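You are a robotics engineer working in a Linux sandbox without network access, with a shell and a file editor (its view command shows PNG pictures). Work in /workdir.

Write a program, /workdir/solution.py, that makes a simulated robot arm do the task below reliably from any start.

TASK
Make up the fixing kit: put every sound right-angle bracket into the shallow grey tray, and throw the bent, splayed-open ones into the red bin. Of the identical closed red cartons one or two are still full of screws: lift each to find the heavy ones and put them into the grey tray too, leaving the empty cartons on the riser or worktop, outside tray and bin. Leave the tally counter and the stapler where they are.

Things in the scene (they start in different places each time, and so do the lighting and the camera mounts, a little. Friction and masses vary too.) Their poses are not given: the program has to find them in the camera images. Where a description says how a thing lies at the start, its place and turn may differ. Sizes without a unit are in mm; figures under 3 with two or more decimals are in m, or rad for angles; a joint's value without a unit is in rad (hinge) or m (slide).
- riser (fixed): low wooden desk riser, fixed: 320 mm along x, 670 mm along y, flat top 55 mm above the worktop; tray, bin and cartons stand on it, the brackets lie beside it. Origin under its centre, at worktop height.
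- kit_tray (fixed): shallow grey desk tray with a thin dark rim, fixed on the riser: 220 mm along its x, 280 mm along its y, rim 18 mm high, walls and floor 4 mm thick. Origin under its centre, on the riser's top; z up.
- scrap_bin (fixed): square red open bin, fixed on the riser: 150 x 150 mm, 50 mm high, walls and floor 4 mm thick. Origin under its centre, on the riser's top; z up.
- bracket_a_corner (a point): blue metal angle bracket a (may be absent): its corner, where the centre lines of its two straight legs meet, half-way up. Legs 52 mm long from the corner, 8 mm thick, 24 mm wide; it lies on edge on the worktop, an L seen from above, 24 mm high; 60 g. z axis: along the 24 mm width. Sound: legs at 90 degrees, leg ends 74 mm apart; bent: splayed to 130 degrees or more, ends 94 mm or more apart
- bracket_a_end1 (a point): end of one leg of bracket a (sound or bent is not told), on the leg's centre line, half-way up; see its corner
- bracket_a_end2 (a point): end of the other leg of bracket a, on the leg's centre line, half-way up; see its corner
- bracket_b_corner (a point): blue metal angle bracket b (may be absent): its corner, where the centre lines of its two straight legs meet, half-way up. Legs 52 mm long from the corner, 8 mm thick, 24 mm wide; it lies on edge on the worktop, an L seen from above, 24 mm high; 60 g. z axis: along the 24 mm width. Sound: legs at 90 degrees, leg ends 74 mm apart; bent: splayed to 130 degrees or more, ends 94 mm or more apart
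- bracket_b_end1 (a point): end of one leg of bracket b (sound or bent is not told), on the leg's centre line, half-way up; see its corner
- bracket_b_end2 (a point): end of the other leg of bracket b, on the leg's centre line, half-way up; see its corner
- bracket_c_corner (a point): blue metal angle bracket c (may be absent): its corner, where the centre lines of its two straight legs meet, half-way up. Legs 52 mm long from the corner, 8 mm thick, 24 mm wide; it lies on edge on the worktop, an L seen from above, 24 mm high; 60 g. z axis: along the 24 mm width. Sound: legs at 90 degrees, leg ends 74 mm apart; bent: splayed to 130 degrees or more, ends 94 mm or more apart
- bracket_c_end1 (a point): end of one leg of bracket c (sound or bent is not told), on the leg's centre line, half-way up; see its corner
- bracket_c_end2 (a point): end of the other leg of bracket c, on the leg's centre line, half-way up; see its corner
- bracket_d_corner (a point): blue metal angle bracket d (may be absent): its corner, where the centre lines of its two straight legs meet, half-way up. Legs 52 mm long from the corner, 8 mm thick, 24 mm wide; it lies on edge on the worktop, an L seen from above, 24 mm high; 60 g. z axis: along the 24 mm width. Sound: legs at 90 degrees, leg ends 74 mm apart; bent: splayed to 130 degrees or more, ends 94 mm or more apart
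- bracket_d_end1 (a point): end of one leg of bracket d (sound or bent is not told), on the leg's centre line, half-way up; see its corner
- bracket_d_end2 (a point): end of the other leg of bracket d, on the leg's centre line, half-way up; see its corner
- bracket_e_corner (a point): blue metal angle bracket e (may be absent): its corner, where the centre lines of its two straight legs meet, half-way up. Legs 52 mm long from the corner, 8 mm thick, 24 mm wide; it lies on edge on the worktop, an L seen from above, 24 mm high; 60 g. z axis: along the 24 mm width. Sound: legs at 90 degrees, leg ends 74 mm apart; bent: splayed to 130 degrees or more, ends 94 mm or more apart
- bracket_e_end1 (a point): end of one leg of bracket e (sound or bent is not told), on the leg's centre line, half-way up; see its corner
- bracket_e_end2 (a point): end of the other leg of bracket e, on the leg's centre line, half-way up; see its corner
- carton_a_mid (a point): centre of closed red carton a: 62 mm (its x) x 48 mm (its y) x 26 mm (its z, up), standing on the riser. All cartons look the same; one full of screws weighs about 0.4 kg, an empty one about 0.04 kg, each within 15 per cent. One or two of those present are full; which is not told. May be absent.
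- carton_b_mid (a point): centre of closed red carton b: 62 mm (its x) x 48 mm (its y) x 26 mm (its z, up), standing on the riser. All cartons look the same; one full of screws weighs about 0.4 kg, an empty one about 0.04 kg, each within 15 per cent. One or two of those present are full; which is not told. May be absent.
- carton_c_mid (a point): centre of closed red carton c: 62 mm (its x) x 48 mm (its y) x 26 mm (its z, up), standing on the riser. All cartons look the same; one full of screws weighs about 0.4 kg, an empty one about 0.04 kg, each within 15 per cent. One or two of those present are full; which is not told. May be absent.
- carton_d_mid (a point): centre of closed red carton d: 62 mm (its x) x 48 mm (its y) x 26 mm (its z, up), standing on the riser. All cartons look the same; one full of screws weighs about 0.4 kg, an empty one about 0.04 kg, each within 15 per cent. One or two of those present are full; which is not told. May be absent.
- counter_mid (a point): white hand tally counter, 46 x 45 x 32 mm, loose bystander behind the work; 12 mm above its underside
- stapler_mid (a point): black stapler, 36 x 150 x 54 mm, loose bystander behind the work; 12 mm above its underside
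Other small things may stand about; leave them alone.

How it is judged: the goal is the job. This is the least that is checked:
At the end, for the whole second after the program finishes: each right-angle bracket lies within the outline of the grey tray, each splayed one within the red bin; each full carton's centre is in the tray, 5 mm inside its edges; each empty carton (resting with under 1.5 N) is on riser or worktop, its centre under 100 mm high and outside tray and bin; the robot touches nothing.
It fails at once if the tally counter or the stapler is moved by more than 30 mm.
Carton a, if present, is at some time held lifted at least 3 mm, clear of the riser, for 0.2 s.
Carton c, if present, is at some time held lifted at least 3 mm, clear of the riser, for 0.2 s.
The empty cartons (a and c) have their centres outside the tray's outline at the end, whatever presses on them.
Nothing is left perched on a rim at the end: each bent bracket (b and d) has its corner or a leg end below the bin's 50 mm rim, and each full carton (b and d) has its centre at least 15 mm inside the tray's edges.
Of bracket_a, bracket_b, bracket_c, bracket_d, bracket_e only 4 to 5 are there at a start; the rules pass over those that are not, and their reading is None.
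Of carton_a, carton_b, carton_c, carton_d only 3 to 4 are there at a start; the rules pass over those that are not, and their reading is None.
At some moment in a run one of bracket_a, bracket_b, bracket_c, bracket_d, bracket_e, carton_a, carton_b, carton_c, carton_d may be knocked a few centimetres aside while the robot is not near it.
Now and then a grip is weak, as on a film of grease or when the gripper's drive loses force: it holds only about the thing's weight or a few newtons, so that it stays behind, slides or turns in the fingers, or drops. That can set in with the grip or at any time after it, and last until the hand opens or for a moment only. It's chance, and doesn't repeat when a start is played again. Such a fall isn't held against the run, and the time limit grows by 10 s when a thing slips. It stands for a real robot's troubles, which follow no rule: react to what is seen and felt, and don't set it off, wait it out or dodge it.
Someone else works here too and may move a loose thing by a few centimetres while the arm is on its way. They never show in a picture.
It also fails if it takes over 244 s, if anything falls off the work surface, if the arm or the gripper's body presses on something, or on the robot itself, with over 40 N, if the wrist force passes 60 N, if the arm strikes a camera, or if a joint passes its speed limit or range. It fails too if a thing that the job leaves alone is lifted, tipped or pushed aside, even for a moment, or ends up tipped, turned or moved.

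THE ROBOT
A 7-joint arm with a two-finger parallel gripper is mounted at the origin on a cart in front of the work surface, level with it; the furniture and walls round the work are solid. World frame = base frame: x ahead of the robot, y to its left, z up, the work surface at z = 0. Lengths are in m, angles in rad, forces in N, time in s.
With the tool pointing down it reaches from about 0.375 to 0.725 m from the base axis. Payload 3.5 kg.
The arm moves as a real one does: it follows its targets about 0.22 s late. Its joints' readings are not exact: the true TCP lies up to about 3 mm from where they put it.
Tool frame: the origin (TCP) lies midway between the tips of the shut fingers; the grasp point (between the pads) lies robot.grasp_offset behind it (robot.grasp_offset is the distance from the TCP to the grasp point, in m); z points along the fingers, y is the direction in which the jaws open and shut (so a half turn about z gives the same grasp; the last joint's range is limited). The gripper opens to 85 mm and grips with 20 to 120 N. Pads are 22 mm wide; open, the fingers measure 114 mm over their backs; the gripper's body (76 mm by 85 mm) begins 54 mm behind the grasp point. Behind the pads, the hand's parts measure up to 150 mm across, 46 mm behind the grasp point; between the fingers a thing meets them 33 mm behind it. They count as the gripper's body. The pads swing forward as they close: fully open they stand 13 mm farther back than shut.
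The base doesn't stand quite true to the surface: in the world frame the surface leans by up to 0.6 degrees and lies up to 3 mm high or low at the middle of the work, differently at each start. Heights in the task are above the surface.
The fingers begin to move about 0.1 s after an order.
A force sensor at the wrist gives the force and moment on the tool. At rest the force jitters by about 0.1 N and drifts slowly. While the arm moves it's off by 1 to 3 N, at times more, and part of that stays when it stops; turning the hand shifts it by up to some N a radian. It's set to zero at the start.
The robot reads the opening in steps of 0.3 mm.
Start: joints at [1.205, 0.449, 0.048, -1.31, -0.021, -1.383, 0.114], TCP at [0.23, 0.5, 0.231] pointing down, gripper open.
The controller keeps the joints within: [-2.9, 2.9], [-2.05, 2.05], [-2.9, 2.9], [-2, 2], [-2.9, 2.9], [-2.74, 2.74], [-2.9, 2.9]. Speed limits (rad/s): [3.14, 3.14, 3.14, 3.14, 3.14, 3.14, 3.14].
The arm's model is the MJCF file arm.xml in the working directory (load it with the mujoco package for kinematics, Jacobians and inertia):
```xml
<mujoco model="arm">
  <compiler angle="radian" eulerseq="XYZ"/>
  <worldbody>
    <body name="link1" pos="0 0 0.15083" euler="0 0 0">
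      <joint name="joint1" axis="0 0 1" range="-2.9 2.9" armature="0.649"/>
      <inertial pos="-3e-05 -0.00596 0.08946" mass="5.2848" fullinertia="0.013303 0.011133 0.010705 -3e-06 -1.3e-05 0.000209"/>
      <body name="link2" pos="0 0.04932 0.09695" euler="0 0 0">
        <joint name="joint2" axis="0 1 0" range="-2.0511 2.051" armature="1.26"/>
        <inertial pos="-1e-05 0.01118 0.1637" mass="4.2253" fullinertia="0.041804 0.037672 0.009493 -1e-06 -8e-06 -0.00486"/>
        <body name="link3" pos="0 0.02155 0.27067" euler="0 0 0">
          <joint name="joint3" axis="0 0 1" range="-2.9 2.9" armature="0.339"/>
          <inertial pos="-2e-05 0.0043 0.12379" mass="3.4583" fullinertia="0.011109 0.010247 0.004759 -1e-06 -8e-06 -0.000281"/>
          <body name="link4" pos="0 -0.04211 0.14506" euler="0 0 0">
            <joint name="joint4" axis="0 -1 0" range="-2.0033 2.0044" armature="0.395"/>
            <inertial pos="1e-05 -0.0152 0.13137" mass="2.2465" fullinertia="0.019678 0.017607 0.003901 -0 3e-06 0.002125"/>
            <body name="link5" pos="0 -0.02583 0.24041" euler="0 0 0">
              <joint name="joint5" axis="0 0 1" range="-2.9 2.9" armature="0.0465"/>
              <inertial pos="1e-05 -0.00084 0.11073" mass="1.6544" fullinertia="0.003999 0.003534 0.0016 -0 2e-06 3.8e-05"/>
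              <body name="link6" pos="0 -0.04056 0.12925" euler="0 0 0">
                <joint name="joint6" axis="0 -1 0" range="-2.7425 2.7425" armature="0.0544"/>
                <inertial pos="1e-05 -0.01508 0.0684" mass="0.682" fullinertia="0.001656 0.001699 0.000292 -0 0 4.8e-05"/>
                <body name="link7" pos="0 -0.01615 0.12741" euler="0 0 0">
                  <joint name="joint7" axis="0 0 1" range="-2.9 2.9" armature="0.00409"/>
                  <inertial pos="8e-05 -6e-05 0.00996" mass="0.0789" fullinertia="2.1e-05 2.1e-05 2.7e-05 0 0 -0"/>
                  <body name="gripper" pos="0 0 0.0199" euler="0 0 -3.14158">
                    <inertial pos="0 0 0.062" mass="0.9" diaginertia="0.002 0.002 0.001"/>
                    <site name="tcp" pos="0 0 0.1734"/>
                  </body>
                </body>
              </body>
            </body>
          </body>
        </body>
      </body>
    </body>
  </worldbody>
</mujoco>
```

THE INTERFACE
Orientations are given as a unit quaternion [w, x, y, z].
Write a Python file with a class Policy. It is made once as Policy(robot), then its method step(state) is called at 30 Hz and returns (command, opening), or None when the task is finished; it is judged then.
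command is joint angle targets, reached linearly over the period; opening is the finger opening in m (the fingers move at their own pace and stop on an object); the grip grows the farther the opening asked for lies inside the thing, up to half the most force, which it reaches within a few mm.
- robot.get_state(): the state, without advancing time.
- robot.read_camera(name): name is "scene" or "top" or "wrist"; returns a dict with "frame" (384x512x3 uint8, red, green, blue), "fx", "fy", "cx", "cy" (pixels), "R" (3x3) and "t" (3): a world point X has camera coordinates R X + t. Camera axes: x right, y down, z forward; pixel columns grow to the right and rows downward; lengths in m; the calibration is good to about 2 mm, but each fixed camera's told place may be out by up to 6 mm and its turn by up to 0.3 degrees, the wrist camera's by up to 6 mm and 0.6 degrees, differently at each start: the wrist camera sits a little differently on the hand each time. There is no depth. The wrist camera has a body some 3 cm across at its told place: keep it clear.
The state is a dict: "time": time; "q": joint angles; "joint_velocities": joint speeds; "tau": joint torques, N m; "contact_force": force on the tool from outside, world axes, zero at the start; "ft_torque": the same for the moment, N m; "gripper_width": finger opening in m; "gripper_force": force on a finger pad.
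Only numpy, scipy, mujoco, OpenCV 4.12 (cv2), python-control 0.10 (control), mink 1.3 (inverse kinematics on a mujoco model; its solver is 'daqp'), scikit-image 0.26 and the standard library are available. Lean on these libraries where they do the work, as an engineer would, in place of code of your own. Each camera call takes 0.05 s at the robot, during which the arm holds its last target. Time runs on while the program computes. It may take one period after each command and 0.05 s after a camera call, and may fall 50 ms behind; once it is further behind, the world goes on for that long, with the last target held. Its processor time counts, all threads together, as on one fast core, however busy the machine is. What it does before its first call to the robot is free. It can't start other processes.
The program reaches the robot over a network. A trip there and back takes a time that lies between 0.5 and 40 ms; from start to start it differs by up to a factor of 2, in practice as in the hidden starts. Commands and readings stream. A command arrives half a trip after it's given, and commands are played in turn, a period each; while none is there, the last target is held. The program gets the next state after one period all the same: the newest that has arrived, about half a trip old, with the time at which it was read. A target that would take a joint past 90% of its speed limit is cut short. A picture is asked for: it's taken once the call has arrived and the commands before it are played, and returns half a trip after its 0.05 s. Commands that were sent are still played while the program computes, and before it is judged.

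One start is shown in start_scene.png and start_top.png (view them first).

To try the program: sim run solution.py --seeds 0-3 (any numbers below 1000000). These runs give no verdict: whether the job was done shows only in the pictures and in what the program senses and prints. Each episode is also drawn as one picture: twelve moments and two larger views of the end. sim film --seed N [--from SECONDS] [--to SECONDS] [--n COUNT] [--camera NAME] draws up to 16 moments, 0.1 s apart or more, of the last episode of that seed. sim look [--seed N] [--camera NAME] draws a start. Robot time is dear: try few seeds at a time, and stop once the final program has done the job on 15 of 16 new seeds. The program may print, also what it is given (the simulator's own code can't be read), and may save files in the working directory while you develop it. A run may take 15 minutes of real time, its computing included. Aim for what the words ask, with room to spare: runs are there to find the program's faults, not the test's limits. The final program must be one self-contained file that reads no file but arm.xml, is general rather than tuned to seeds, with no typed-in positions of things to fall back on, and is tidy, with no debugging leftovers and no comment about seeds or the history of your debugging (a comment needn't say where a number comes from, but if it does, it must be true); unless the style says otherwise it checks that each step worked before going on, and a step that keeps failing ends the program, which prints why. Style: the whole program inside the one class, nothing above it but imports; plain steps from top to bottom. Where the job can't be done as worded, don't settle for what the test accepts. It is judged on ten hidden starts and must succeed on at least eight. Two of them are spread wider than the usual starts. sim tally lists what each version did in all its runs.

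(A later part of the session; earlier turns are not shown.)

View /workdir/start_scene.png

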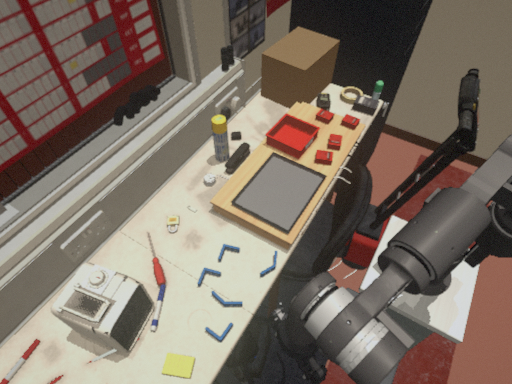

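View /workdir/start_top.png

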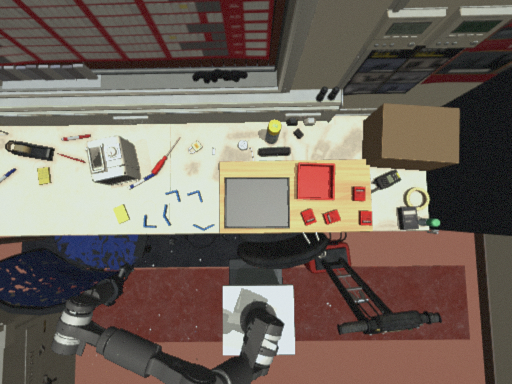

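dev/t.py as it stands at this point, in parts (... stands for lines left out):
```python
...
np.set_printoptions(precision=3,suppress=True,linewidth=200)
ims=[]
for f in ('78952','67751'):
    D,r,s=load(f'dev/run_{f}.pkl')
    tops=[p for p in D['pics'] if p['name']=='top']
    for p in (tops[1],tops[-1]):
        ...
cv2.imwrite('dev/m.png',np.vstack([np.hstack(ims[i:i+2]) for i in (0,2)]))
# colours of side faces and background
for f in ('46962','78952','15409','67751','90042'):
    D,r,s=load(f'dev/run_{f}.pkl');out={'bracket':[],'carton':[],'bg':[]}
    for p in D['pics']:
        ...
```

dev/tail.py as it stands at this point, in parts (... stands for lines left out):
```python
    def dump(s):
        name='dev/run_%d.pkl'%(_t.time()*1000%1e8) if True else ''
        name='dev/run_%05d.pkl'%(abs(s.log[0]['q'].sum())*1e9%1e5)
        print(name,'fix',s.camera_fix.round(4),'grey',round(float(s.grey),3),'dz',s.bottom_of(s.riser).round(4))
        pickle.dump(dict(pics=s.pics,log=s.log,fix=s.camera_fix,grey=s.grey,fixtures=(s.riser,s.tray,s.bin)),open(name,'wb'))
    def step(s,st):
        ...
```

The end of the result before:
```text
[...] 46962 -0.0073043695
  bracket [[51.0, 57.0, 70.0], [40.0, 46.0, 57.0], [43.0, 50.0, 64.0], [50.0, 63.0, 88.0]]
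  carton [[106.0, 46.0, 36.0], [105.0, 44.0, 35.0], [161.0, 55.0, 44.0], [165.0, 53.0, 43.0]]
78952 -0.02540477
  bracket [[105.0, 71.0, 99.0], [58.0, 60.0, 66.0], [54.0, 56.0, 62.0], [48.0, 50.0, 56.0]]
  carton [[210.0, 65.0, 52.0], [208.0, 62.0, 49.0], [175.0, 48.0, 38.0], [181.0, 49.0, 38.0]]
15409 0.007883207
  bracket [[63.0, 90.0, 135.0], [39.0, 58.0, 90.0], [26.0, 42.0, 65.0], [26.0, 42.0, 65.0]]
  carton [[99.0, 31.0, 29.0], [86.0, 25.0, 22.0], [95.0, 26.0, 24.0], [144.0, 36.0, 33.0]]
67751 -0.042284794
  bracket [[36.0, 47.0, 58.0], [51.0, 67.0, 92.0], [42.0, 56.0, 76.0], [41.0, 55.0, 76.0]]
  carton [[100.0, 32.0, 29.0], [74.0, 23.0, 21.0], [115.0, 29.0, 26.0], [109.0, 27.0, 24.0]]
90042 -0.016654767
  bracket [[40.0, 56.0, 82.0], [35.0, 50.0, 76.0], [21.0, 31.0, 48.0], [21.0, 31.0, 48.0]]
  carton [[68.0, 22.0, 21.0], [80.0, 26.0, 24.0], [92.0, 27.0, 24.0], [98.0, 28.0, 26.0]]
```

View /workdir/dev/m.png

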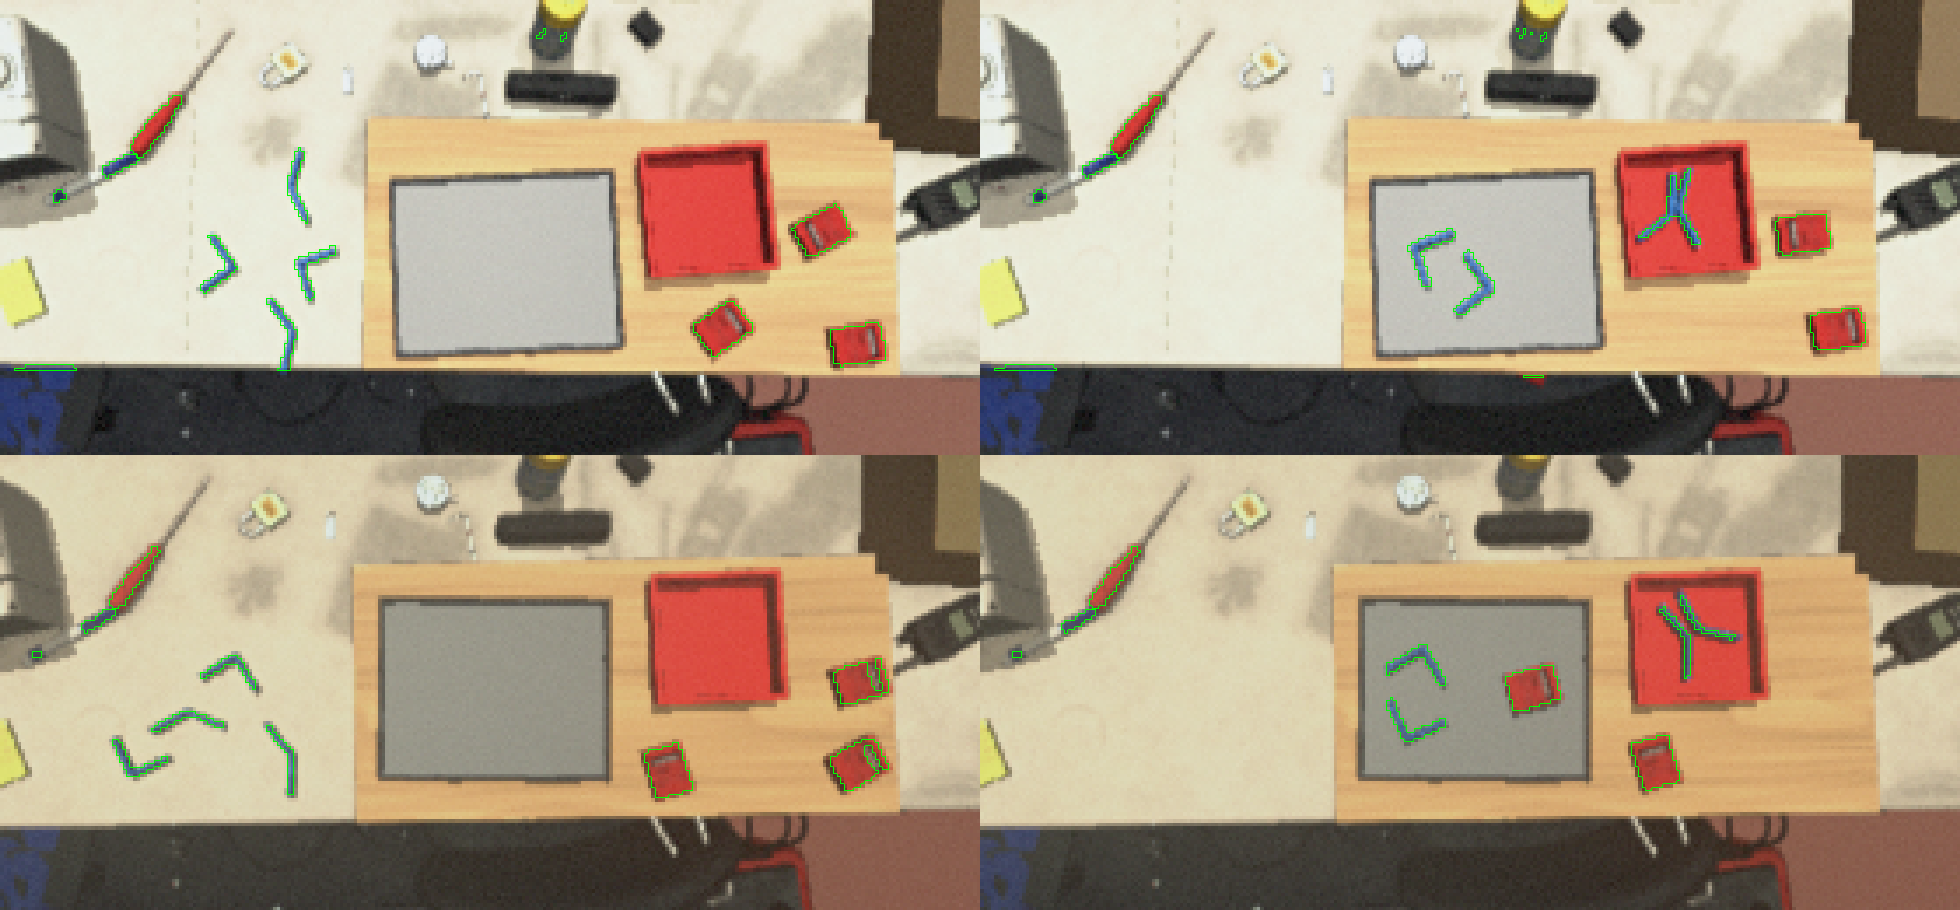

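```bash
cd /workdir; sim film --seed 9 --from 34.9 --to 36.4 --n 8 --camera scene; sim film --seed 17 --from 35.7 --to 37.2 --n 8 --camera top; sim tally
```

```text
picture: /workdir/pics/part_0_9.png
picture: /workdir/pics/part_1_17.png
version 1, probe.py: 2 runs, on seeds 0-1; peak wrist force 0 N, highest fall 0 mm, largest shift of a thing to be left alone 0 mm
version 2, probe2.py: 1 runs, on seeds 1; peak wrist force 16 N, highest fall 0 mm, largest shift of a thing to be left alone 0 mm
version 3, logged.py: 1 runs, on seeds 20; peak wrist force 16 N, highest fall 0 mm, largest shift of a thing to be left alone 0 mm
version 4, logged.py: 4 runs, on seeds 9,11,17,21; peak wrist force 28 N, highest fall 823 mm, largest shift of a thing to be left alone 0 mm
The program as it stands hasn't run.
```

View /workdir/pics/part_0_9.png

View /workdir/pics/part_1_17.png

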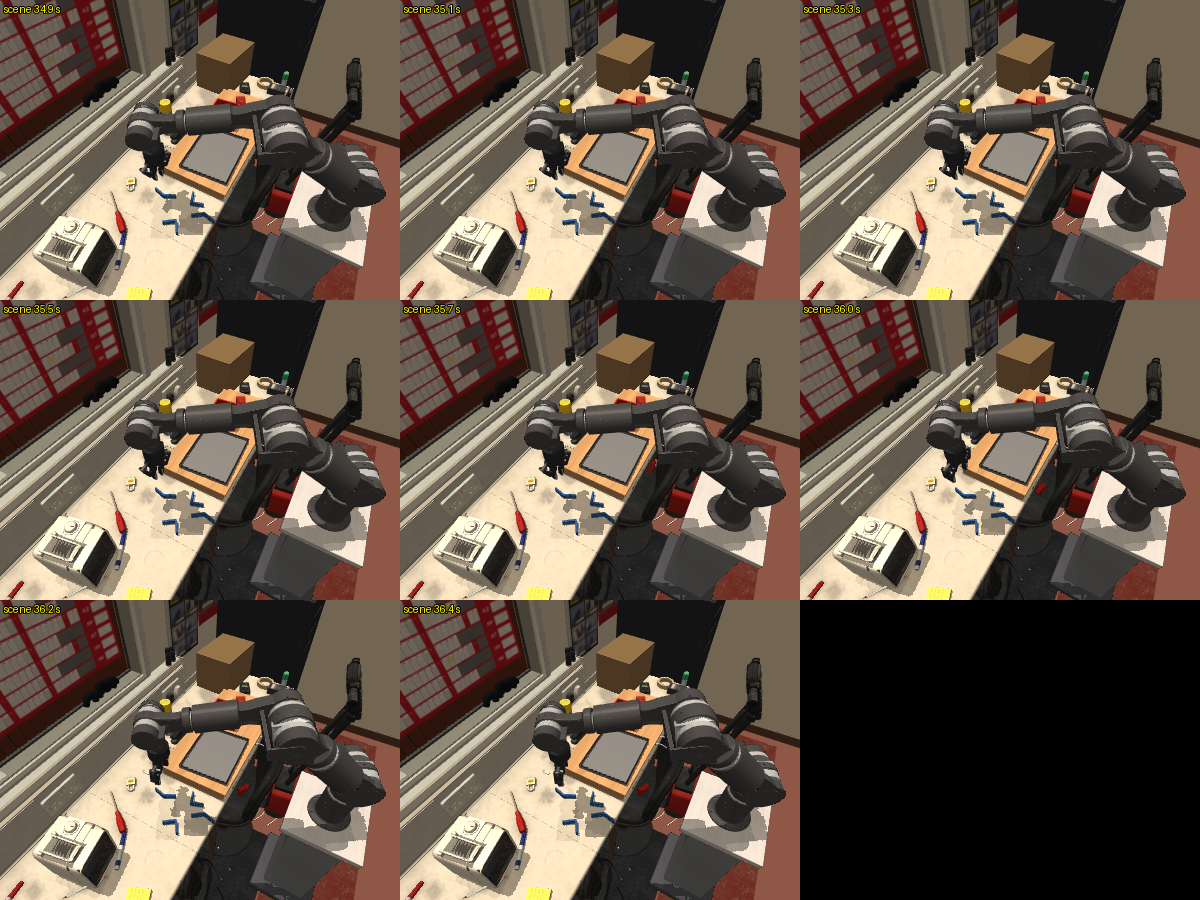

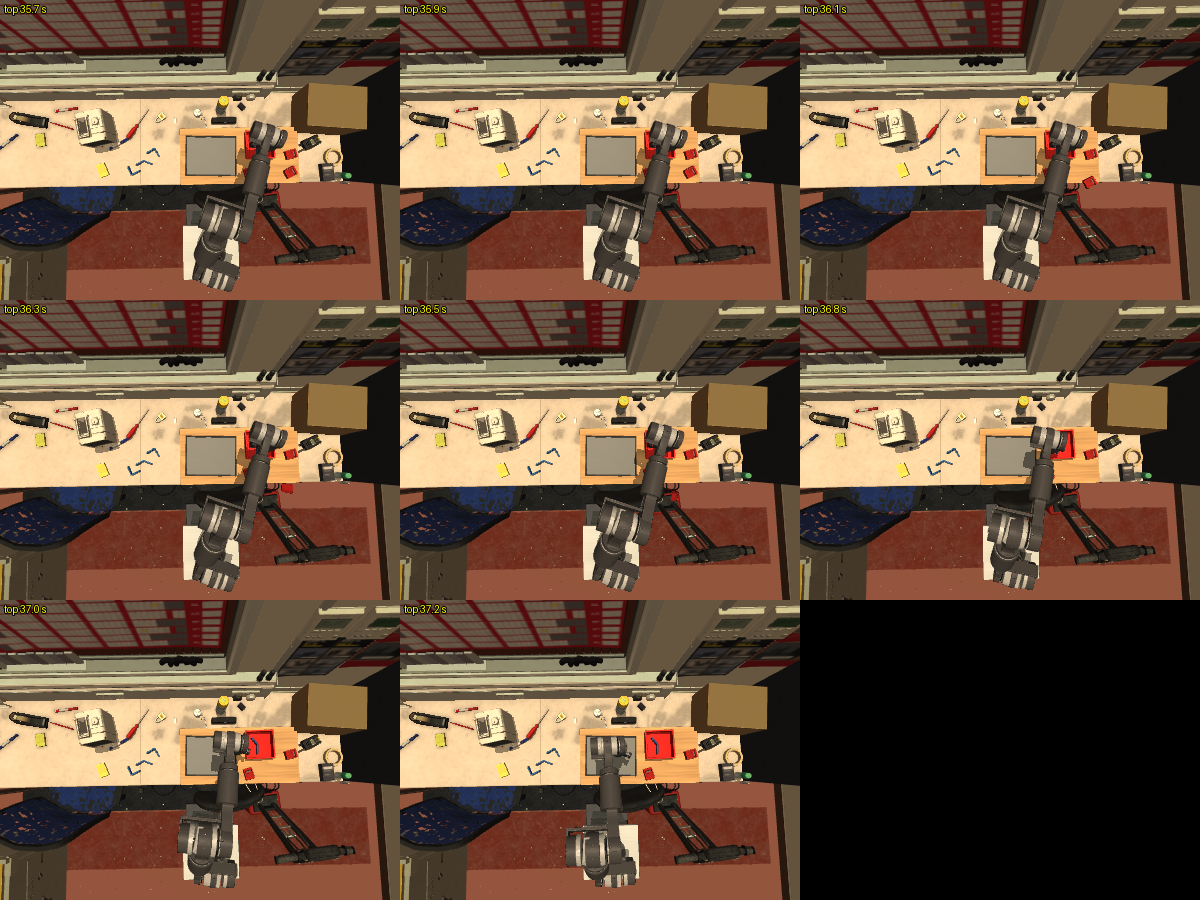

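```bash
cd /workdir; cat > dev/e2.py <<'E'
from ed import Ed
import re
def between(a,b):
    s=open('solution.py').read(); i=s.index(a); return s[i:s.index(b,i)]
with Ed() as rep:
    rep('LAST_START = 226.0','LAST_START = 222.0')
    rep('TOUCH_FORCE, BUMP_FORCE = 5.0, 22.0','TOUCH_FORCE, PUSH_FORCE, BUMP_FORCE = 5.0, 10.0, 22.0')
    rep('''        self.grey = 0.0                     # how blue the grey tray looks in this light
''','''        self.balance = 1.0                  # gain on blue that makes the tray look grey
''')
    rep('''        self.weighed = []  ''','''        self.glimpsed = []                  # those only partly in the last wrist picture
        self.failed_at = []                 # places of things on which a step failed
        self.weighed = []  ''')
    rep('''            yield from self.find_fixtures()
            yield from self.sort_everything()
''','''            top = self.robot.read_camera("top")
            yield from self.find_fixtures(self.view_of(top))
            yield from self.survey(self.view_of(top))
            yield from self.sort_everything()
''')
    rep('def find_fixtures(self):','def find_fixtures(self, top):')
    rep('''        top = self.picture("top")
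        turns =''','''        turns =''')
    rep('''        touched = yield from self.creep_down(floor - 0.014, self.CREEP / 2)
''','''        touched = yield from self.creep_down(floor - 0.014, self.CREEP / 2)
''')
    rep('''        self.grey = np.median(view.blue[self.silhouette(tray, view) > 0])
''','''        red, _, blue = np.median(tray_shot["frame"][self.silhouette(tray, view) > 0], axis=0)
        self.balance = float(red / blue)
''')
    rep(between('    def sort_everything','    def sort_one'),'''    def sort_everything(self):
        """Work through the things found, until a fresh survey finds nothing to do."""
        most = present = len(self.things)
        while self.jobs():
            if self.state["time"] > self.LAST_START:
                raise RuntimeError("out of time")
            thing = min(self.jobs(), key=self.priority)
            try:
                yield from self.sort_one(thing)
            except RuntimeError as reason:
                self.say(f"{thing.kind}: {reason}")
                self.failed_at.append(thing.pos)
                if len(self.failed_at) >= self.MAX_FAILURES:
                    raise RuntimeError(f"{self.MAX_FAILURES} steps have failed, the last: {reason}")
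                yield from self.back_off()
                self.opening = self.MAX_OPENING
                yield from self.settle()
                self.look()
            lost = len(self.things) < present
            if (lost or not self.jobs()) and self.state["time"] < self.LAST_START:
                yield from self.travel(self.home)
                yield from self.survey(self.view_of(self.robot.read_camera("top")))
                present = len(self.things)
                most = max(most, present)
        if present < most:
            raise RuntimeError(f"all that can be found is sorted, but {most - present} of "
                               f"{most} things went missing")
        full = sum(self.destination(t) is self.tray for t in self.things if t.kind == "carton")
        if full not in (1, 2):
            raise RuntimeError(f"{full} cartons weighed as full, but one or two should")
        self.say("done: " + ", ".join(sorted(f"{t.kind} at {self.destination(t).kind}"
                                             for t in self.things)))

    def survey(self, top):
        """List all things afresh: spots from a top picture, then a closer look at each."""
        spots = []
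        for kind in self.LOOSE:
            mask, _ = self.colour_mask(top, kind)
            _, _, stats, centres = cv2.connectedComponentsWithStats(mask)
            spots += [self.point_seen(top, centre)
                      for centre in centres[1:][stats[1:, cv2.CC_STAT_AREA] >= 10]]
        spots = [s for s in spots if np.hypot(*s[:2]) < self.REACH and self.from_edge(s) > 0.008]
        side = np.sign(self.pose[1])
        self.things = []
        self.opening = self.MAX_OPENING
        while spots:
            first = max(spots, key=lambda spot: side * spot[1])
            group = np.array([s for s in spots if self.apart(s, first) < 0.2])
            middle = (group.min(0) + group.max(0)) / 2
            for point, z, turn in ((middle, self.OVERVIEW_Z + self.floor_at(middle), 0.0),
                                   (first, self.TRAVEL_Z + 0.03, 0.0),
                                   (first, self.TRAVEL_Z + 0.03, 1.5)):
                yield from self.travel(self.pose_over(point, z, turn))
                self.look()
                if any(self.apart(first, t.pos) < 0.05 for t in self.things):
                    break
            spots = [s for s in spots if s is not first
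                     and not any(self.apart(s, t.pos) < 0.03 for t in self.things)]
        self.say(f"survey: {len(self.things)} things, {len(self.jobs())} to handle")

''')
    rep('''    WALL = 0.004
''','''    LOOSE = ("bracket", "carton")
    WALL = 0.004
''')
    rep('''        yield from self.set_down(place[2], grasp.opening)
''','''        yield from self.set_down(place[2], grasp.release)
''')
    rep('''        for _ in range(3):
            grasp = self.plan_grasp(thing)''','''        for _ in range(5):
            grasp = self.plan_grasp(thing)''')
    rep('''            moved, thing = self.apart(seen.pos, thing.pos) > 0.02, seen
            if self.is_done(thing):
                return thing, None, None
            if moved:
                continue
            grasp = self.plan_grasp(thing)
            if grasp is None or grasp.room < 0.002:
                raise RuntimeError("there is no room for the fingers")
''','''            moved, thing = self.apart(seen.pos, thing.pos) > 0.02, seen
            if moved or not any(thing is t for t in self.things):
                continue
            if self.is_done(thing):
                return thing, None, None
            grasp = self.plan_grasp(thing)
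            if grasp is None or grasp.room < 0.003:
                thing = yield from self.push_clear(thing)
                continue
''')
    rep('''self.share_seen(thing, self.picture("wrist")) > 0.8:
                return thing, grasp, tare
            self.say(f"{thing.kind} has moved")
        raise RuntimeError("it is never where it was last seen")
''','''self.still_there(thing):
                return thing, grasp, tare
            self.say(f"{thing.kind} has moved")
        raise RuntimeError("the fingers cannot be brought round it")

    def push_clear(self, thing):
        """Push a hemmed-in thing aside with the shut fingers; returns where it should be."""
        self.say(f"no room for the fingers round a {thing.kind}: pushing it clear")
        start, end, shift = self.plan_push(thing)
        self.opening = 0.0
        yield from self.move(self.over(start, thing))
        yield from self.move(np.r_[start[:2], self.top_of(thing) + 0.012, start[3]])
        if (yield from self.creep_down(start[2])) is not None:
            raise RuntimeError("the fingers met something on the way down")
        yield from self.creep(end, self.CREEP, self.PUSH_FORCE)
        yield from self.move(self.pose + 0.15 * (start - self.pose))
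        yield from self.rise()
        return self.nudged(thing, np.r_[shift, np.zeros(5)])
''')
    rep('self.creep_down(grasp.pose[2], self.CREEP)','self.creep_down(grasp.pose[2])')
    rep('self.creep_down(z - 0.006, self.CREEP)','self.creep_down(z - 0.006)')
    rep('self.creep_down(self.floor_at(self.pose) + 0.003, self.CREEP)','self.creep_down(self.floor_at(self.pose) + 0.003)')
    rep(between('        before = self.picture("wrist")','            raise RuntimeError("it slid'),'''        before = self.wrist_view()
        in_hand = self.silhouette(thing, before) & before.vivid[thing.kind]
        yield from self.move(grasp.pose + [0, 0, 0.04, 0], 0.8)
        yield from self.settle()
        after = self.wrist_view()
        if (in_hand & after.masks[thing.kind]).sum() < 0.88 * in_hand.sum():
''')
    rep('self.height_map()[swept','self.height_map(self.things)[swept')
    rep('self.apart(place, thing.pos) < 0.012','self.apart(place, thing.pos) < 0.015')
    rep(between('    def priority','    # ------------------------------------------------------------------ planning'),'''    def priority(self, thing):
        """Things that can be gripped come first, and of these the nearest to falling off."""
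        grasp = self.plan_grasp(thing)
        failures = sum(self.apart(place, thing.pos) < 0.03 for place in self.failed_at)
        return (failures // 2, grasp is None or grasp.room < 0.005,
                min(self.from_edge(thing.pos), 0.08), self.destination(thing) is not self.bin,
                self.apart(thing.pos, self.pose))

    def nearest(self, kind, point, limit):
        near = [t for t in self.things + self.glimpsed
                if t.kind == kind and self.apart(t.pos, point) < limit]
        return min(near, key=lambda t: self.apart(t.pos, point), default=None)

''')
    # ---- planning
    rep('''        lattice = np.array(list(itertools.product(np.linspace(-1, 1, 15), *[(-1, 0, 1)] * 2)))
''','')
    rep('points = centre + (lattice * half) @ axes.T','points = centre + (self.LATTICE * half) @ axes.T')
    rep('''repeat=3)))
''','''repeat=3)))
    LATTICE = np.array(list(itertools.product(np.linspace(-1, 1, 15), (-1, 0, 1), (-1, 0, 1))))
''')
    rep('np.arange(-4, 5) * 0.004','np.arange(-6, 7) * 0.004')
    rep('abs(shift) > max(x.max() - 0.009, 0) or','abs(shift) > min(x.max() - 0.003, self.MOST_SHIFT[thing.kind]) or')
    rep('''    MAX_OPENING = 0.085
''','''    MAX_OPENING = 0.085
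    MOST_SHIFT = {"bracket": 0.025, "carton": 0.013}    # of the pads from a box's middle
''')
    rep('''width=2 * half[axis],
''','''width=2 * half[axis],
                                release=min(opening, 2 * half[axis] + 0.014),
''')
    rep(between('        room = self.room_finder(thing.pos, 0.16)','            grasp.cost -='),'''        room = self.room_finder(thing.pos, 0.16, self.things + self.glimpsed)
        floor = self.floor_under(thing)
        for grasp in grasps:
            grasp.room = self.finger_room(room, grasp.pose, grasp.opening, floor)
''')
    rep('''        best.pose[3] = min((self.usable_yaw(best.pose, best.pose[3] + half_turn)
                            for half_turn in (0, np.pi)),
                           key=lambda yaw: self.yaw_cost(best.pose, yaw))
        return best
''','''        best.pose[3] = self.better_way_round(best.pose)
        return best

    def plan_push(self, thing):
        """Start and end pose of the push that frees a thing best, and the shift it should give."""
        others = [t for t in self.things + self.glimpsed if t is not thing]
        room = self.room_finder(thing.pos, 0.2, others + [thing])
        room_without = self.room_finder(thing.pos, 0.2, others)
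        floor, body, stroke = self.floor_under(thing), self.footprint(thing), 0.03
        z = max(self.top_of(thing) - 0.012, self.bottom_of(thing) + 0.006)
        pushes = []
        for heading in np.radians(np.arange(0, 360, 22.5)):
            ahead, aside = self.hand_axes(heading)
            goal = thing.pos[:2] + stroke * ahead
            gain = room_without(body + stroke * ahead, floor + 0.006).min()
            if (self.from_edge(goal) < min(self.from_edge(thing.pos), 0.05) or gain == 0
                    or abs(self.floor_at(goal) - floor) > 0.01):
                continue
            x, y = (body - thing.pos[:2]) @ ahead, (body - thing.pos[:2]) @ aside
            for offset, back, yaw in itertools.product(np.arange(-8, 9) * 0.006, (0.018, 0.026, 0.034),
                                                       np.radians([0, 45, 90, 135])):
                in_line = abs(y - offset) < 0.008
                if in_line.any():
                    contact = thing.pos[:2] + offset * aside + x[in_line].min() * ahead
                    start = np.r_[contact - back * ahead, z, yaw]
                    end = np.r_[contact + (stroke - 0.012) * ahead, z, yaw]
                    free = self.finger_room(room, start, 0.0, floor)
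                    if free >= 0.003 and self.finger_room(room_without, end, 0.0, floor) >= 0.003:
                        cost = 0.2 * abs(offset) - min(gain, 0.03) - min(free, 0.006)
                        pushes.append((cost, start, end, stroke * ahead))
        if not pushes:
            raise RuntimeError("there is no room to grip it or to push it")
        _, start, end, shift = min(pushes, key=lambda push: push[0])
        start[3] = end[3] = self.better_way_round(start)
        return start, end, shift
''')
    rep(between('        corners = self.corners(thing)[..., :2] - grasp.pose[:2]','        if not len(spots)'),'''        body = (self.footprint(thing) - grasp.pose[:2]) @ self.hand_axes(grasp.pose[3]).T
        parts = [(floor + 0.006, body)] + [
            (z + height, outline) for height, outline in self.finger_outlines(grasp.release)]

        pitch = 0.012 if goal is self.riser else 0.008
        grid = np.mgrid[-0.15:0.15:pitch, -0.33:0.33:pitch].reshape(2, -1).T
        spots = goal.pos[:2] + grid @ goal.rot[:2, :2].T
        spots = spots[(self.inset(goal, spots) > 0.02) & (np.hypot(*spots.T) < self.REACH - 0.04)]
        if goal is self.riser:
            spots = spots[(self.inset(self.tray, spots) < 0) & (self.inset(self.bin, spots) < 0)]
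''')
    rep('''        room = self.room_finder(goal.pos, 0.45)
        enough = 0.016 if goal is self.bin else 0.024
''','''        room = self.room_finder(goal.pos, 0.4, self.things)
        enough = 0.010 if goal is self.bin else 0.024
        detour = 0.04 * np.linalg.norm(spots - grasp.pose[:2], axis=1)
        if goal is self.riser:      # well in from its edges, where a knock does no harm
            detour -= 0.12 * np.minimum(self.inset(goal, spots), 0.085)
''')
    rep('cost = 0.04 * np.linalg.norm(spots - grasp.pose[:2], axis=1) - np.minimum(free, enough)','cost = detour - np.minimum(free, enough) - np.minimum(free, 0.005)')
    rep(between('    def finger_outlines','    def usable_yaw'),'''    def finger_outlines(self, opening):
        """Points on both fingers in the hand's plane, for each height above the tips."""
        return [(height, self.PAD_GRID * (half, thickness) + self.PAD_SIDE * opening / 2)
                for height, thickness, half in self.FINGER]

    def finger_room(self, room, pose, opening, floor):
        return min(room(self.to_world(outline, pose), max(pose[2] + height - 0.002, floor + 0.006)).min()
                   for height, outline in self.finger_outlines(opening))

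    def better_way_round(self, pose):
        """Of the two yaws that put the fingers in the same places, the handier one."""
        return min((self.usable_yaw(pose, pose[3] + half_turn) for half_turn in (0, np.pi)),
                   key=lambda yaw: self.yaw_cost(pose, yaw))

''')
    rep('''    MAX_OPENING = 0.085
''','''    PAD_GRID = np.array(list(itertools.product(np.linspace(-1, 1, 5), np.linspace(0, 1, 4))))
    PAD_GRID = np.vstack([PAD_GRID, -PAD_GRID])
    PAD_SIDE = np.repeat([[0, 1], [0, -1]], len(PAD_GRID) // 2, axis=0)
    MAX_OPENING = 0.085
''')
    rep('def height_map(self):','def height_map(self, things):')
    rep('for thing in self.things for box in','for thing in things for box in')
    rep('def room_finder(self, centre, span):','def room_finder(self, centre, span, things):')
    rep('self.height_map()[low','self.height_map(things)[low')
    rep(', angle=angle, failures=0)',', angle=angle)')
    rep('''    def top_of(''','''    def footprint(self, thing):
        """Points round a thing's outline, seen from above."""
        hulls = [cv2.convexHull(box[:, :2].astype(np.float32))[:, 0] for box in self.corners(thing)]
        return np.vstack([np.linspace(a, b, int(self.apart(a, b) / 0.008) + 1, endpoint=False)
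                          for hull in hulls for a, b in zip(hull, np.roll(hull, 1, 0))])

    def top_of(''')
    rep('''    def carried(''','''    def floor_under(self, thing):
        return min(self.floor_at(corner) for corner in self.corners(thing).reshape(-1, 3))

    def from_edge(self, points):
        """Distance behind the worktop's front edge, with which the riser is flush."""
        return points[..., 0] - self.riser.pos[0] + self.SIZE["riser"][0] / 2

    def carried(''')
    # ---- pictures
    rep(between('    def picture(','    @staticmethod\n    def camera_of'),'''    def wrist_view(self):
        view = self.view_of(self.robot.read_camera("wrist"), self.camera_fix)
        view.hidden = self.fingers_in(view)
        for kind, mask in view.masks.items():
            view.masks[kind] = cv2.morphologyEx(mask, cv2.MORPH_OPEN, np.ones((3, 3), np.uint8))
        return view

    def view_of(self, shot, fix=np.zeros(6)):
        """A picture as colour measures that shadows do not change, with its camera."""
        r, g, b = cv2.split(cv2.GaussianBlur(shot["frame"].astype(np.float32), (5, 5), 0.7))
        view = self.camera_of(shot, fix)
        view.wood = (g - b) / (g + b + 20)
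        view.red = (r - g - abs(g - b)) / (r + g + 20)
        blue = (b * self.balance - r - 3) / (b + r + 20) * (b * self.balance > g)
        view.masks, view.vivid = {}, {}
        for kind, measure, faint in (("bracket", blue, 0.03), ("carton", view.red, 0.09)):
            mask = (measure > faint).astype(np.uint8)
            fringe = self.grow(1 - mask, 1) & (measure < 0.3 * self.grow(measure, 2))
            view.masks[kind] = mask & (1 - fringe)
            view.vivid[kind] = (measure > faint + 0.1).astype(np.uint8)
        view.hidden = np.zeros(r.shape, np.uint8)
        return view

''')
    rep('''        front = self.riser.pos[0] - self.SIZE["riser"][0] / 2 + 0.003
''','')
    rep('''        off_work = (self.back_project(view, grid, self.bottom_of(self.riser))[..., 0] < front) & ~on_riser
''','''        on_worktop = self.from_edge(self.back_project(view, grid, self.bottom_of(self.riser))) > 0.003
        off_work = ~(on_riser | on_worktop)
''')
    rep('''        if kind == "carton":
            margin = max(3, int(0.003 / self.pixel_size(view, self.bin.pos).clip(0.0004)))
            unknown |= self.grow(self.silhouette(self.bin, view), margin)
''','''        pixel = max(self.pixel_size(view, self.back_project(view, view.centre, self.riser.pos[2])), 4e-4)
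        if kind == "carton":
            unknown |= self.grow(self.silhouette(self.bin, view), max(3, int(0.003 / pixel)))
''')
    rep('''            if tree[0, index, 3] >= 0:
''','''            if tree[0, index, 3] >= 0 and (kind == "carton"
                                           or max(cv2.boundingRect(contour)[2:]) * pixel < 0.018):
''')
    rep('self.view_of(shot, np.zeros(6)) for','self.view_of(shot) for')
    rep(between('    def look(self)','    def explain'),'''    def look(self):
        """Bring the list of things up to date from a wrist picture."""
        view = self.wrist_view()
        self.glimpsed = []
        for kind in self.LOOSE:
            mask, unknown = self.colour_mask(view, kind)
            known = [thing for thing in self.things if thing.kind == kind]
            found = self.find_things(kind, view, mask, unknown, known)
            whole = [new for new in found if self.share_in_view(new, view, view.hidden) > 0.95]
            for new in whole:
                mask &= 1 - self.grow(self.silhouette(new, view), 2)
            kept = [old for old in known if self.share_coloured(old, view, mask, unknown) > 0.45
                    and not any(self.apart(new.pos, old.pos) < 0.012 for new in whole)]
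            self.things = [thing for thing in self.things if thing.kind != kind] + kept + whole
            self.glimpsed += [new for new in found
                              if not any(self.apart(new.pos, t.pos) < 0.012 for t in kept + whole)]

    def still_there(self, thing):
        view = self.wrist_view()
        return self.share_coloured(thing, view, *self.colour_mask(view, thing.kind), slack=3) > 0.85

    def share_in_view(self, thing, view, unknown):
        points = np.vstack([centre + (self.LATTICE * half) @ axes.T
                            for centre, axes, half in self.boxes(thing)])
        pixels = self.project(view, points).astype(np.float32)[None]
        return cv2.remap(1 - unknown, pixels, None, cv2.INTER_NEAREST).mean()

    def share_coloured(self, thing, view, mask, unknown, slack=0):
        """The share of a thing's visible part that has its colour; 1 if little is in view."""
        if self.share_in_view(thing, view, unknown) < 0.25:
            return 1.0
        visible = self.silhouette(thing, view) & (1 - unknown)
        return (visible & self.grow(mask, slack)).sum() / max(visible.sum(), 1)

    def find_things(self, kind, view, mask, unknown, known):
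        """Explain the patches of a colour mask by one thing after another, largest first."""
        found, mask, unknown = [], mask.copy(), unknown.copy()
        while True:
            count, labels, stats, centres = cv2.connectedComponentsWithStats(mask)
            if count < 2 or stats[1:, cv2.CC_STAT_AREA].max() < 250:
                return found
            label = 1 + stats[1:, cv2.CC_STAT_AREA].argmax()
            patch = (labels == label).astype(np.uint8)
            point = self.point_seen(view, centres[label])
            vivid_area = (patch & view.vivid[kind]).sum() * self.pixel_size(view, point) ** 2
            thing = None
            if vivid_area > self.LEAST_AREA[kind] and np.hypot(*point[:2]) < self.REACH:
                blind = unknown
                if self.inset(self.riser, point) < 0:       # the riser may hide part of it
                    riser_top = self.draw(view, self.corners(self.riser)[:, 1::2])
                    blind = unknown | (riser_top & (1 - mask))
                thing = self.explain(kind, view, patch, mask, blind, point, known)
            if thing is None:
                mask &= 1 - patch
            else:
                found.append(thing)
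                unknown |= self.grow(self.silhouette(thing, view), 2)
                mask &= 1 - unknown

''')
    rep('''    WALL = 0.004
''','''    LEAST_AREA = {"bracket": 3e-4, "carton": 8e-4}      # of a coloured patch worth fitting
    WALL = 0.004
''')
    rep(between('        outline = self.silhouette(thing, view)\n        visible','    # ------------------------------------------------------------------ motion'),'''        if self.share_in_view(thing, view, unknown) < 0.4:
            return 0.0, 0.0
        expected = len(self.edge_points(self.silhouette(thing, view), unknown))
        matched = (abs(self.outline_distance(thing, view, edge)) < 1.5).sum()
        filled = self.share_coloured(thing, view, mask, unknown)
        quality = min(matched / max(expected, 40), 1) * min(filled + 0.1, 1)
        return matched * quality, quality

''')
    rep(between('    def creep_down','    def set_fingers'),'''    def creep(self, goal, speed, limit):
        """Move slowly until the force against the hand passes limit; returns where, or None."""
        yield from self.settle()
        start, force = self.pose, self.state["contact_force"]
        length = max(np.linalg.norm(goal[:3] - start[:3]), 1e-6)
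        direction = (goal - start) / length
        for gone in np.arange(0, length + 0.4 * speed, speed * self.PERIOD):
            self.aim(start + min(gone, length) * direction)
            yield from self.tick()
            if (force - self.state["contact_force"]) @ direction[:3] > limit:
                touched = start + direction * ((self.hand_pose() - start)[:3] @ direction[:3])
                for back in (0.006, 0.004, 0.002, 0.001):       # cancel what the arm still lags
                    self.aim(touched - back * direction)
                    yield from self.tick()
                return touched
        return None

    def creep_down(self, z, speed=CREEP):
        """Descend slowly to z; returns the height at which something was touched, or None."""
        goal = np.r_[self.pose[:2], min(z, self.pose[2]), self.pose[3]]
        touched = yield from self.creep(goal, speed, self.TOUCH_FORCE)
        return None if touched is None else touched[2]

''')
E
python dev/e2.py
sed -i "s/'grey',round(float(s.grey),3)/'bal',round(s.balance,3)/; s/grey=s.grey/balance=s.balance/" dev/tail.py
python - <<'E'
s=open('dev/show.py').read()
s=s.replace("s.grey=D['grey'];","s.balance=D.get('balance') or (1-D['grey']*1.15)/(1+D['grey']*1.15);").replace("v=s.picture(p['name'])","v=s.wrist_view() if p['name']=='wrist' else s.view_of(p)")
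s=s.replace("s.look();th=s.things","t_=time.process_time();s.look();th=s.things;p['cpu']=time.process_time()-t_")
s=s.replace("        cv2.putText","        for t in s.glimpsed: cv2.drawContours(im,cv2.findContours(s.silhouette(t,v),0,1)[0],-1,(255,0,255),1)\n        cv2.putText")
open('dev/show.py','w').write(s)
E
cat > dev/replay.py <<'E'
from show import *
for f in sys.argv[1:]:
    D,r,s=load(f'dev/run_{f}.pkl');rows=[];cpu=[];lift=[];still=[]
    P=D['pics']
    for i,p in enumerate(P):
        r.cur=p;s.state=p['st']
        if 'things' in p:
            s.things=[];t=time.process_time();s.look();cpu.append(time.process_time()-t)
            for t in s.things: rows.append((t.kind,s.bottom_of(t)-s.floor_at(t.pos),t.rot[2,2],np.degrees(t.angle),p['st']['time']))
            tgt=min(s.things,key=lambda t:s.apart(t.pos,p['pose']),default=None)
        elif p['name']=='wrist' and i>5 and tgt is not None:
            if 'things' in P[i-1]: v=s.wrist_view();still.append(s.share_coloured(tgt,v,*s.colour_mask(v,tgt.kind),slack=3))
            elif 'things' in P[i-2]: v=s.wrist_view();ih=s.silhouette(tgt,v)&v.vivid[tgt.kind]
            else: lift.append((ih&s.wrist_view().masks[tgt.kind]).sum()/ih.sum())
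    print(f,'cpu',np.mean(cpu).round(2),max(cpu),'still',np.round(still,2),'lift',np.round(lift,2))
    for k in s.LOOSE:
        z=np.array([x[1] for x in rows if x[0]==k])*1e3;print('  ',k,len(z),'z',z.mean().round(1),z.std().round(1),z.min().round(1),z.max().round(1),sorted({round(x[3]) for x in rows if x[0]==k}),'tilted',[(round(x[4],1),round(x[2],2)) for x in rows if x[0]==k and abs(x[2])<.999])
E
python dev/replay.py 46962 78952 15409 67751 90042; python dev/show.py dev/run_78952.pkl 58 160 redo
```

View /workdir/dev/m.png

```text
46962 cpu 0.31 1.381173082 still [1. 1. 1. 1. 1. 1. 1.] lift [1. 1. 1. 1. 1. 1. 1.]
   bracket 17 z -7.4 4.1 -14.2 -0.7 [89, 90, 91, 130, 131] tilted [(16.3, np.float64(1.0)), (16.3, np.float64(1.0)), (16.3, np.float64(1.0)), (16.3, np.float64(1.0)), (38.4, np.float64(1.0)), (41.0, np.float64(1.0)), (53.3, np.float64(1.0)), (53.3, np.float64(1.0)), (65.9, np.float64(1.0)), (123.5, np.float64(0.99))]
   carton 15 z -0.9 1.0 -2.4 0.7 [0] tilted []
78952 cpu 0.43 1.2029700699999992 still [0.83 0.85 0.99 0.98 0.93 0.92 0.87 1.   1.  ] lift [1.   1.   1.   1.   1.   1.   0.98 1.   1.  ]
   bracket 29 z -8.4 6.0 -21.9 3.1 [89, 90, 91, 92, 129, 130, 137, 138, 142, 143] tilted [(19.5, np.float64(0.99)), (19.5, np.float64(1.0)), (19.5, np.float64(0.98)), (26.3, np.float64(1.0)), (26.3, np.float64(0.99)), (36.8, np.float64(1.0)), (36.8, np.float64(0.99)), (47.0, np.float64(1.0)), (47.0, np.float64(0.99)), (58.6, np.float64(0.96)), (61.6, np.float64(1.0)), (61.6, np.float64(1.0)), (76.1, np.float64(1.0)), (76.1, np.float64(1.0)), (89.5, np.float64(1.0)), (99.2, np.float64(1.0)), (106.0, np.float64(1.0)), (107.9, np.float64(0.98)), (111.4, np.float64(1.0)), (158.6, np.float64(0.99))]
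   carton 11 z 0.5 0.7 -0.7 1.5 [0] tilted []
15409 cpu 0.45 1.404493610000003 still [1.   0.88 1.   0.96 0.88 1.   1.   1.  ] lift [1.   0.99 1.   0.99 1.   0.99 1.  ]
   bracket 23 z -5.7 3.7 -13.9 -0.3 [90, 91, 92, 129, 130] tilted [(16.5, np.float64(0.99)), (16.5, np.float64(1.0)), (16.5, np.float64(0.99)), (16.5, np.float64(1.0)), (23.3, np.float64(1.0)), (23.3, np.float64(1.0)), (28.8, np.float64(1.0)), (28.8, np.float64(1.0)), (30.4, np.float64(1.0)), (43.4, np.float64(1.0)), (45.8, np.float64(1.0)), (71.5, np.float64(1.0)), (128.8, np.float64(1.0))]
   carton 13 z -1.0 0.9 -2.3 1.2 [0] tilted []
67751 cpu 0.36 1.108591826999998 still [1.   0.99 0.93 0.92 1.   1.   1.   1.   1.   1.   1.   1.   1.   1.
 1.  ] lift [1.   1.   1.   1.   0.99 1.   1.   1.   1.  ]
   bracket 32 z -2.0 2.9 -9.3 1.0 [90, 91, 92, 93, 129, 130, 131, 137, 138] tilted [(16.6, np.float64(0.99)), (16.6, np.float64(1.0)), (16.6, np.float64(1.0)), (24.0, np.float64(1.0)), (35.7, np.float64(1.0)), (38.7, np.float64(0.99)), (51.4, np.float64(1.0)), (51.4, np.float64(1.0)), (63.6, np.float64(1.0)), (75.1, np.float64(1.0)), (75.9, np.float64(1.0)), (163.9, np.float64(0.99)), (163.9, np.float64(0.99))]
   carton 11 z -1.5 1.5 -3.6 1.4 [0] tilted []
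90042 cpu 0.5 1.1440907980000006 still [1.   1.   1.   1.   0.98 1.   1.   0.96 1.   1.   1.   1.  ] lift [1.   0.99 1.   0.96 1.   1.   0.99 1.   1.   1.   1.   1.  ]
   bracket 26 z -6.2 4.2 -19.2 -1.6 [89, 90, 91, 117, 120, 129, 130, 131, 138, 139] tilted [(16.2, np.float64(1.0)), (16.2, np.float64(0.99)), (16.2, np.float64(0.99)), (23.6, np.float64(1.0)), (23.6, np.float64(1.0)), (35.3, np.float64(1.0)), (37.8, np.float64(1.0)), (46.5, np.float64(1.0)), (48.2, np.float64(1.0)), (67.9, np.float64(1.0)), (88.7, np.float64(0.0)), (91.4, np.float64(1.0)), (103.7, np.float64(1.0)), (111.9, np.float64(1.0)), (112.7, np.float64(0.99)), (184.1, np.float64(0.0)), (184.1, np.float64(0.99))]
   carton 18 z -0.3 0.9 -1.8 1.6 [0] tilted []
```

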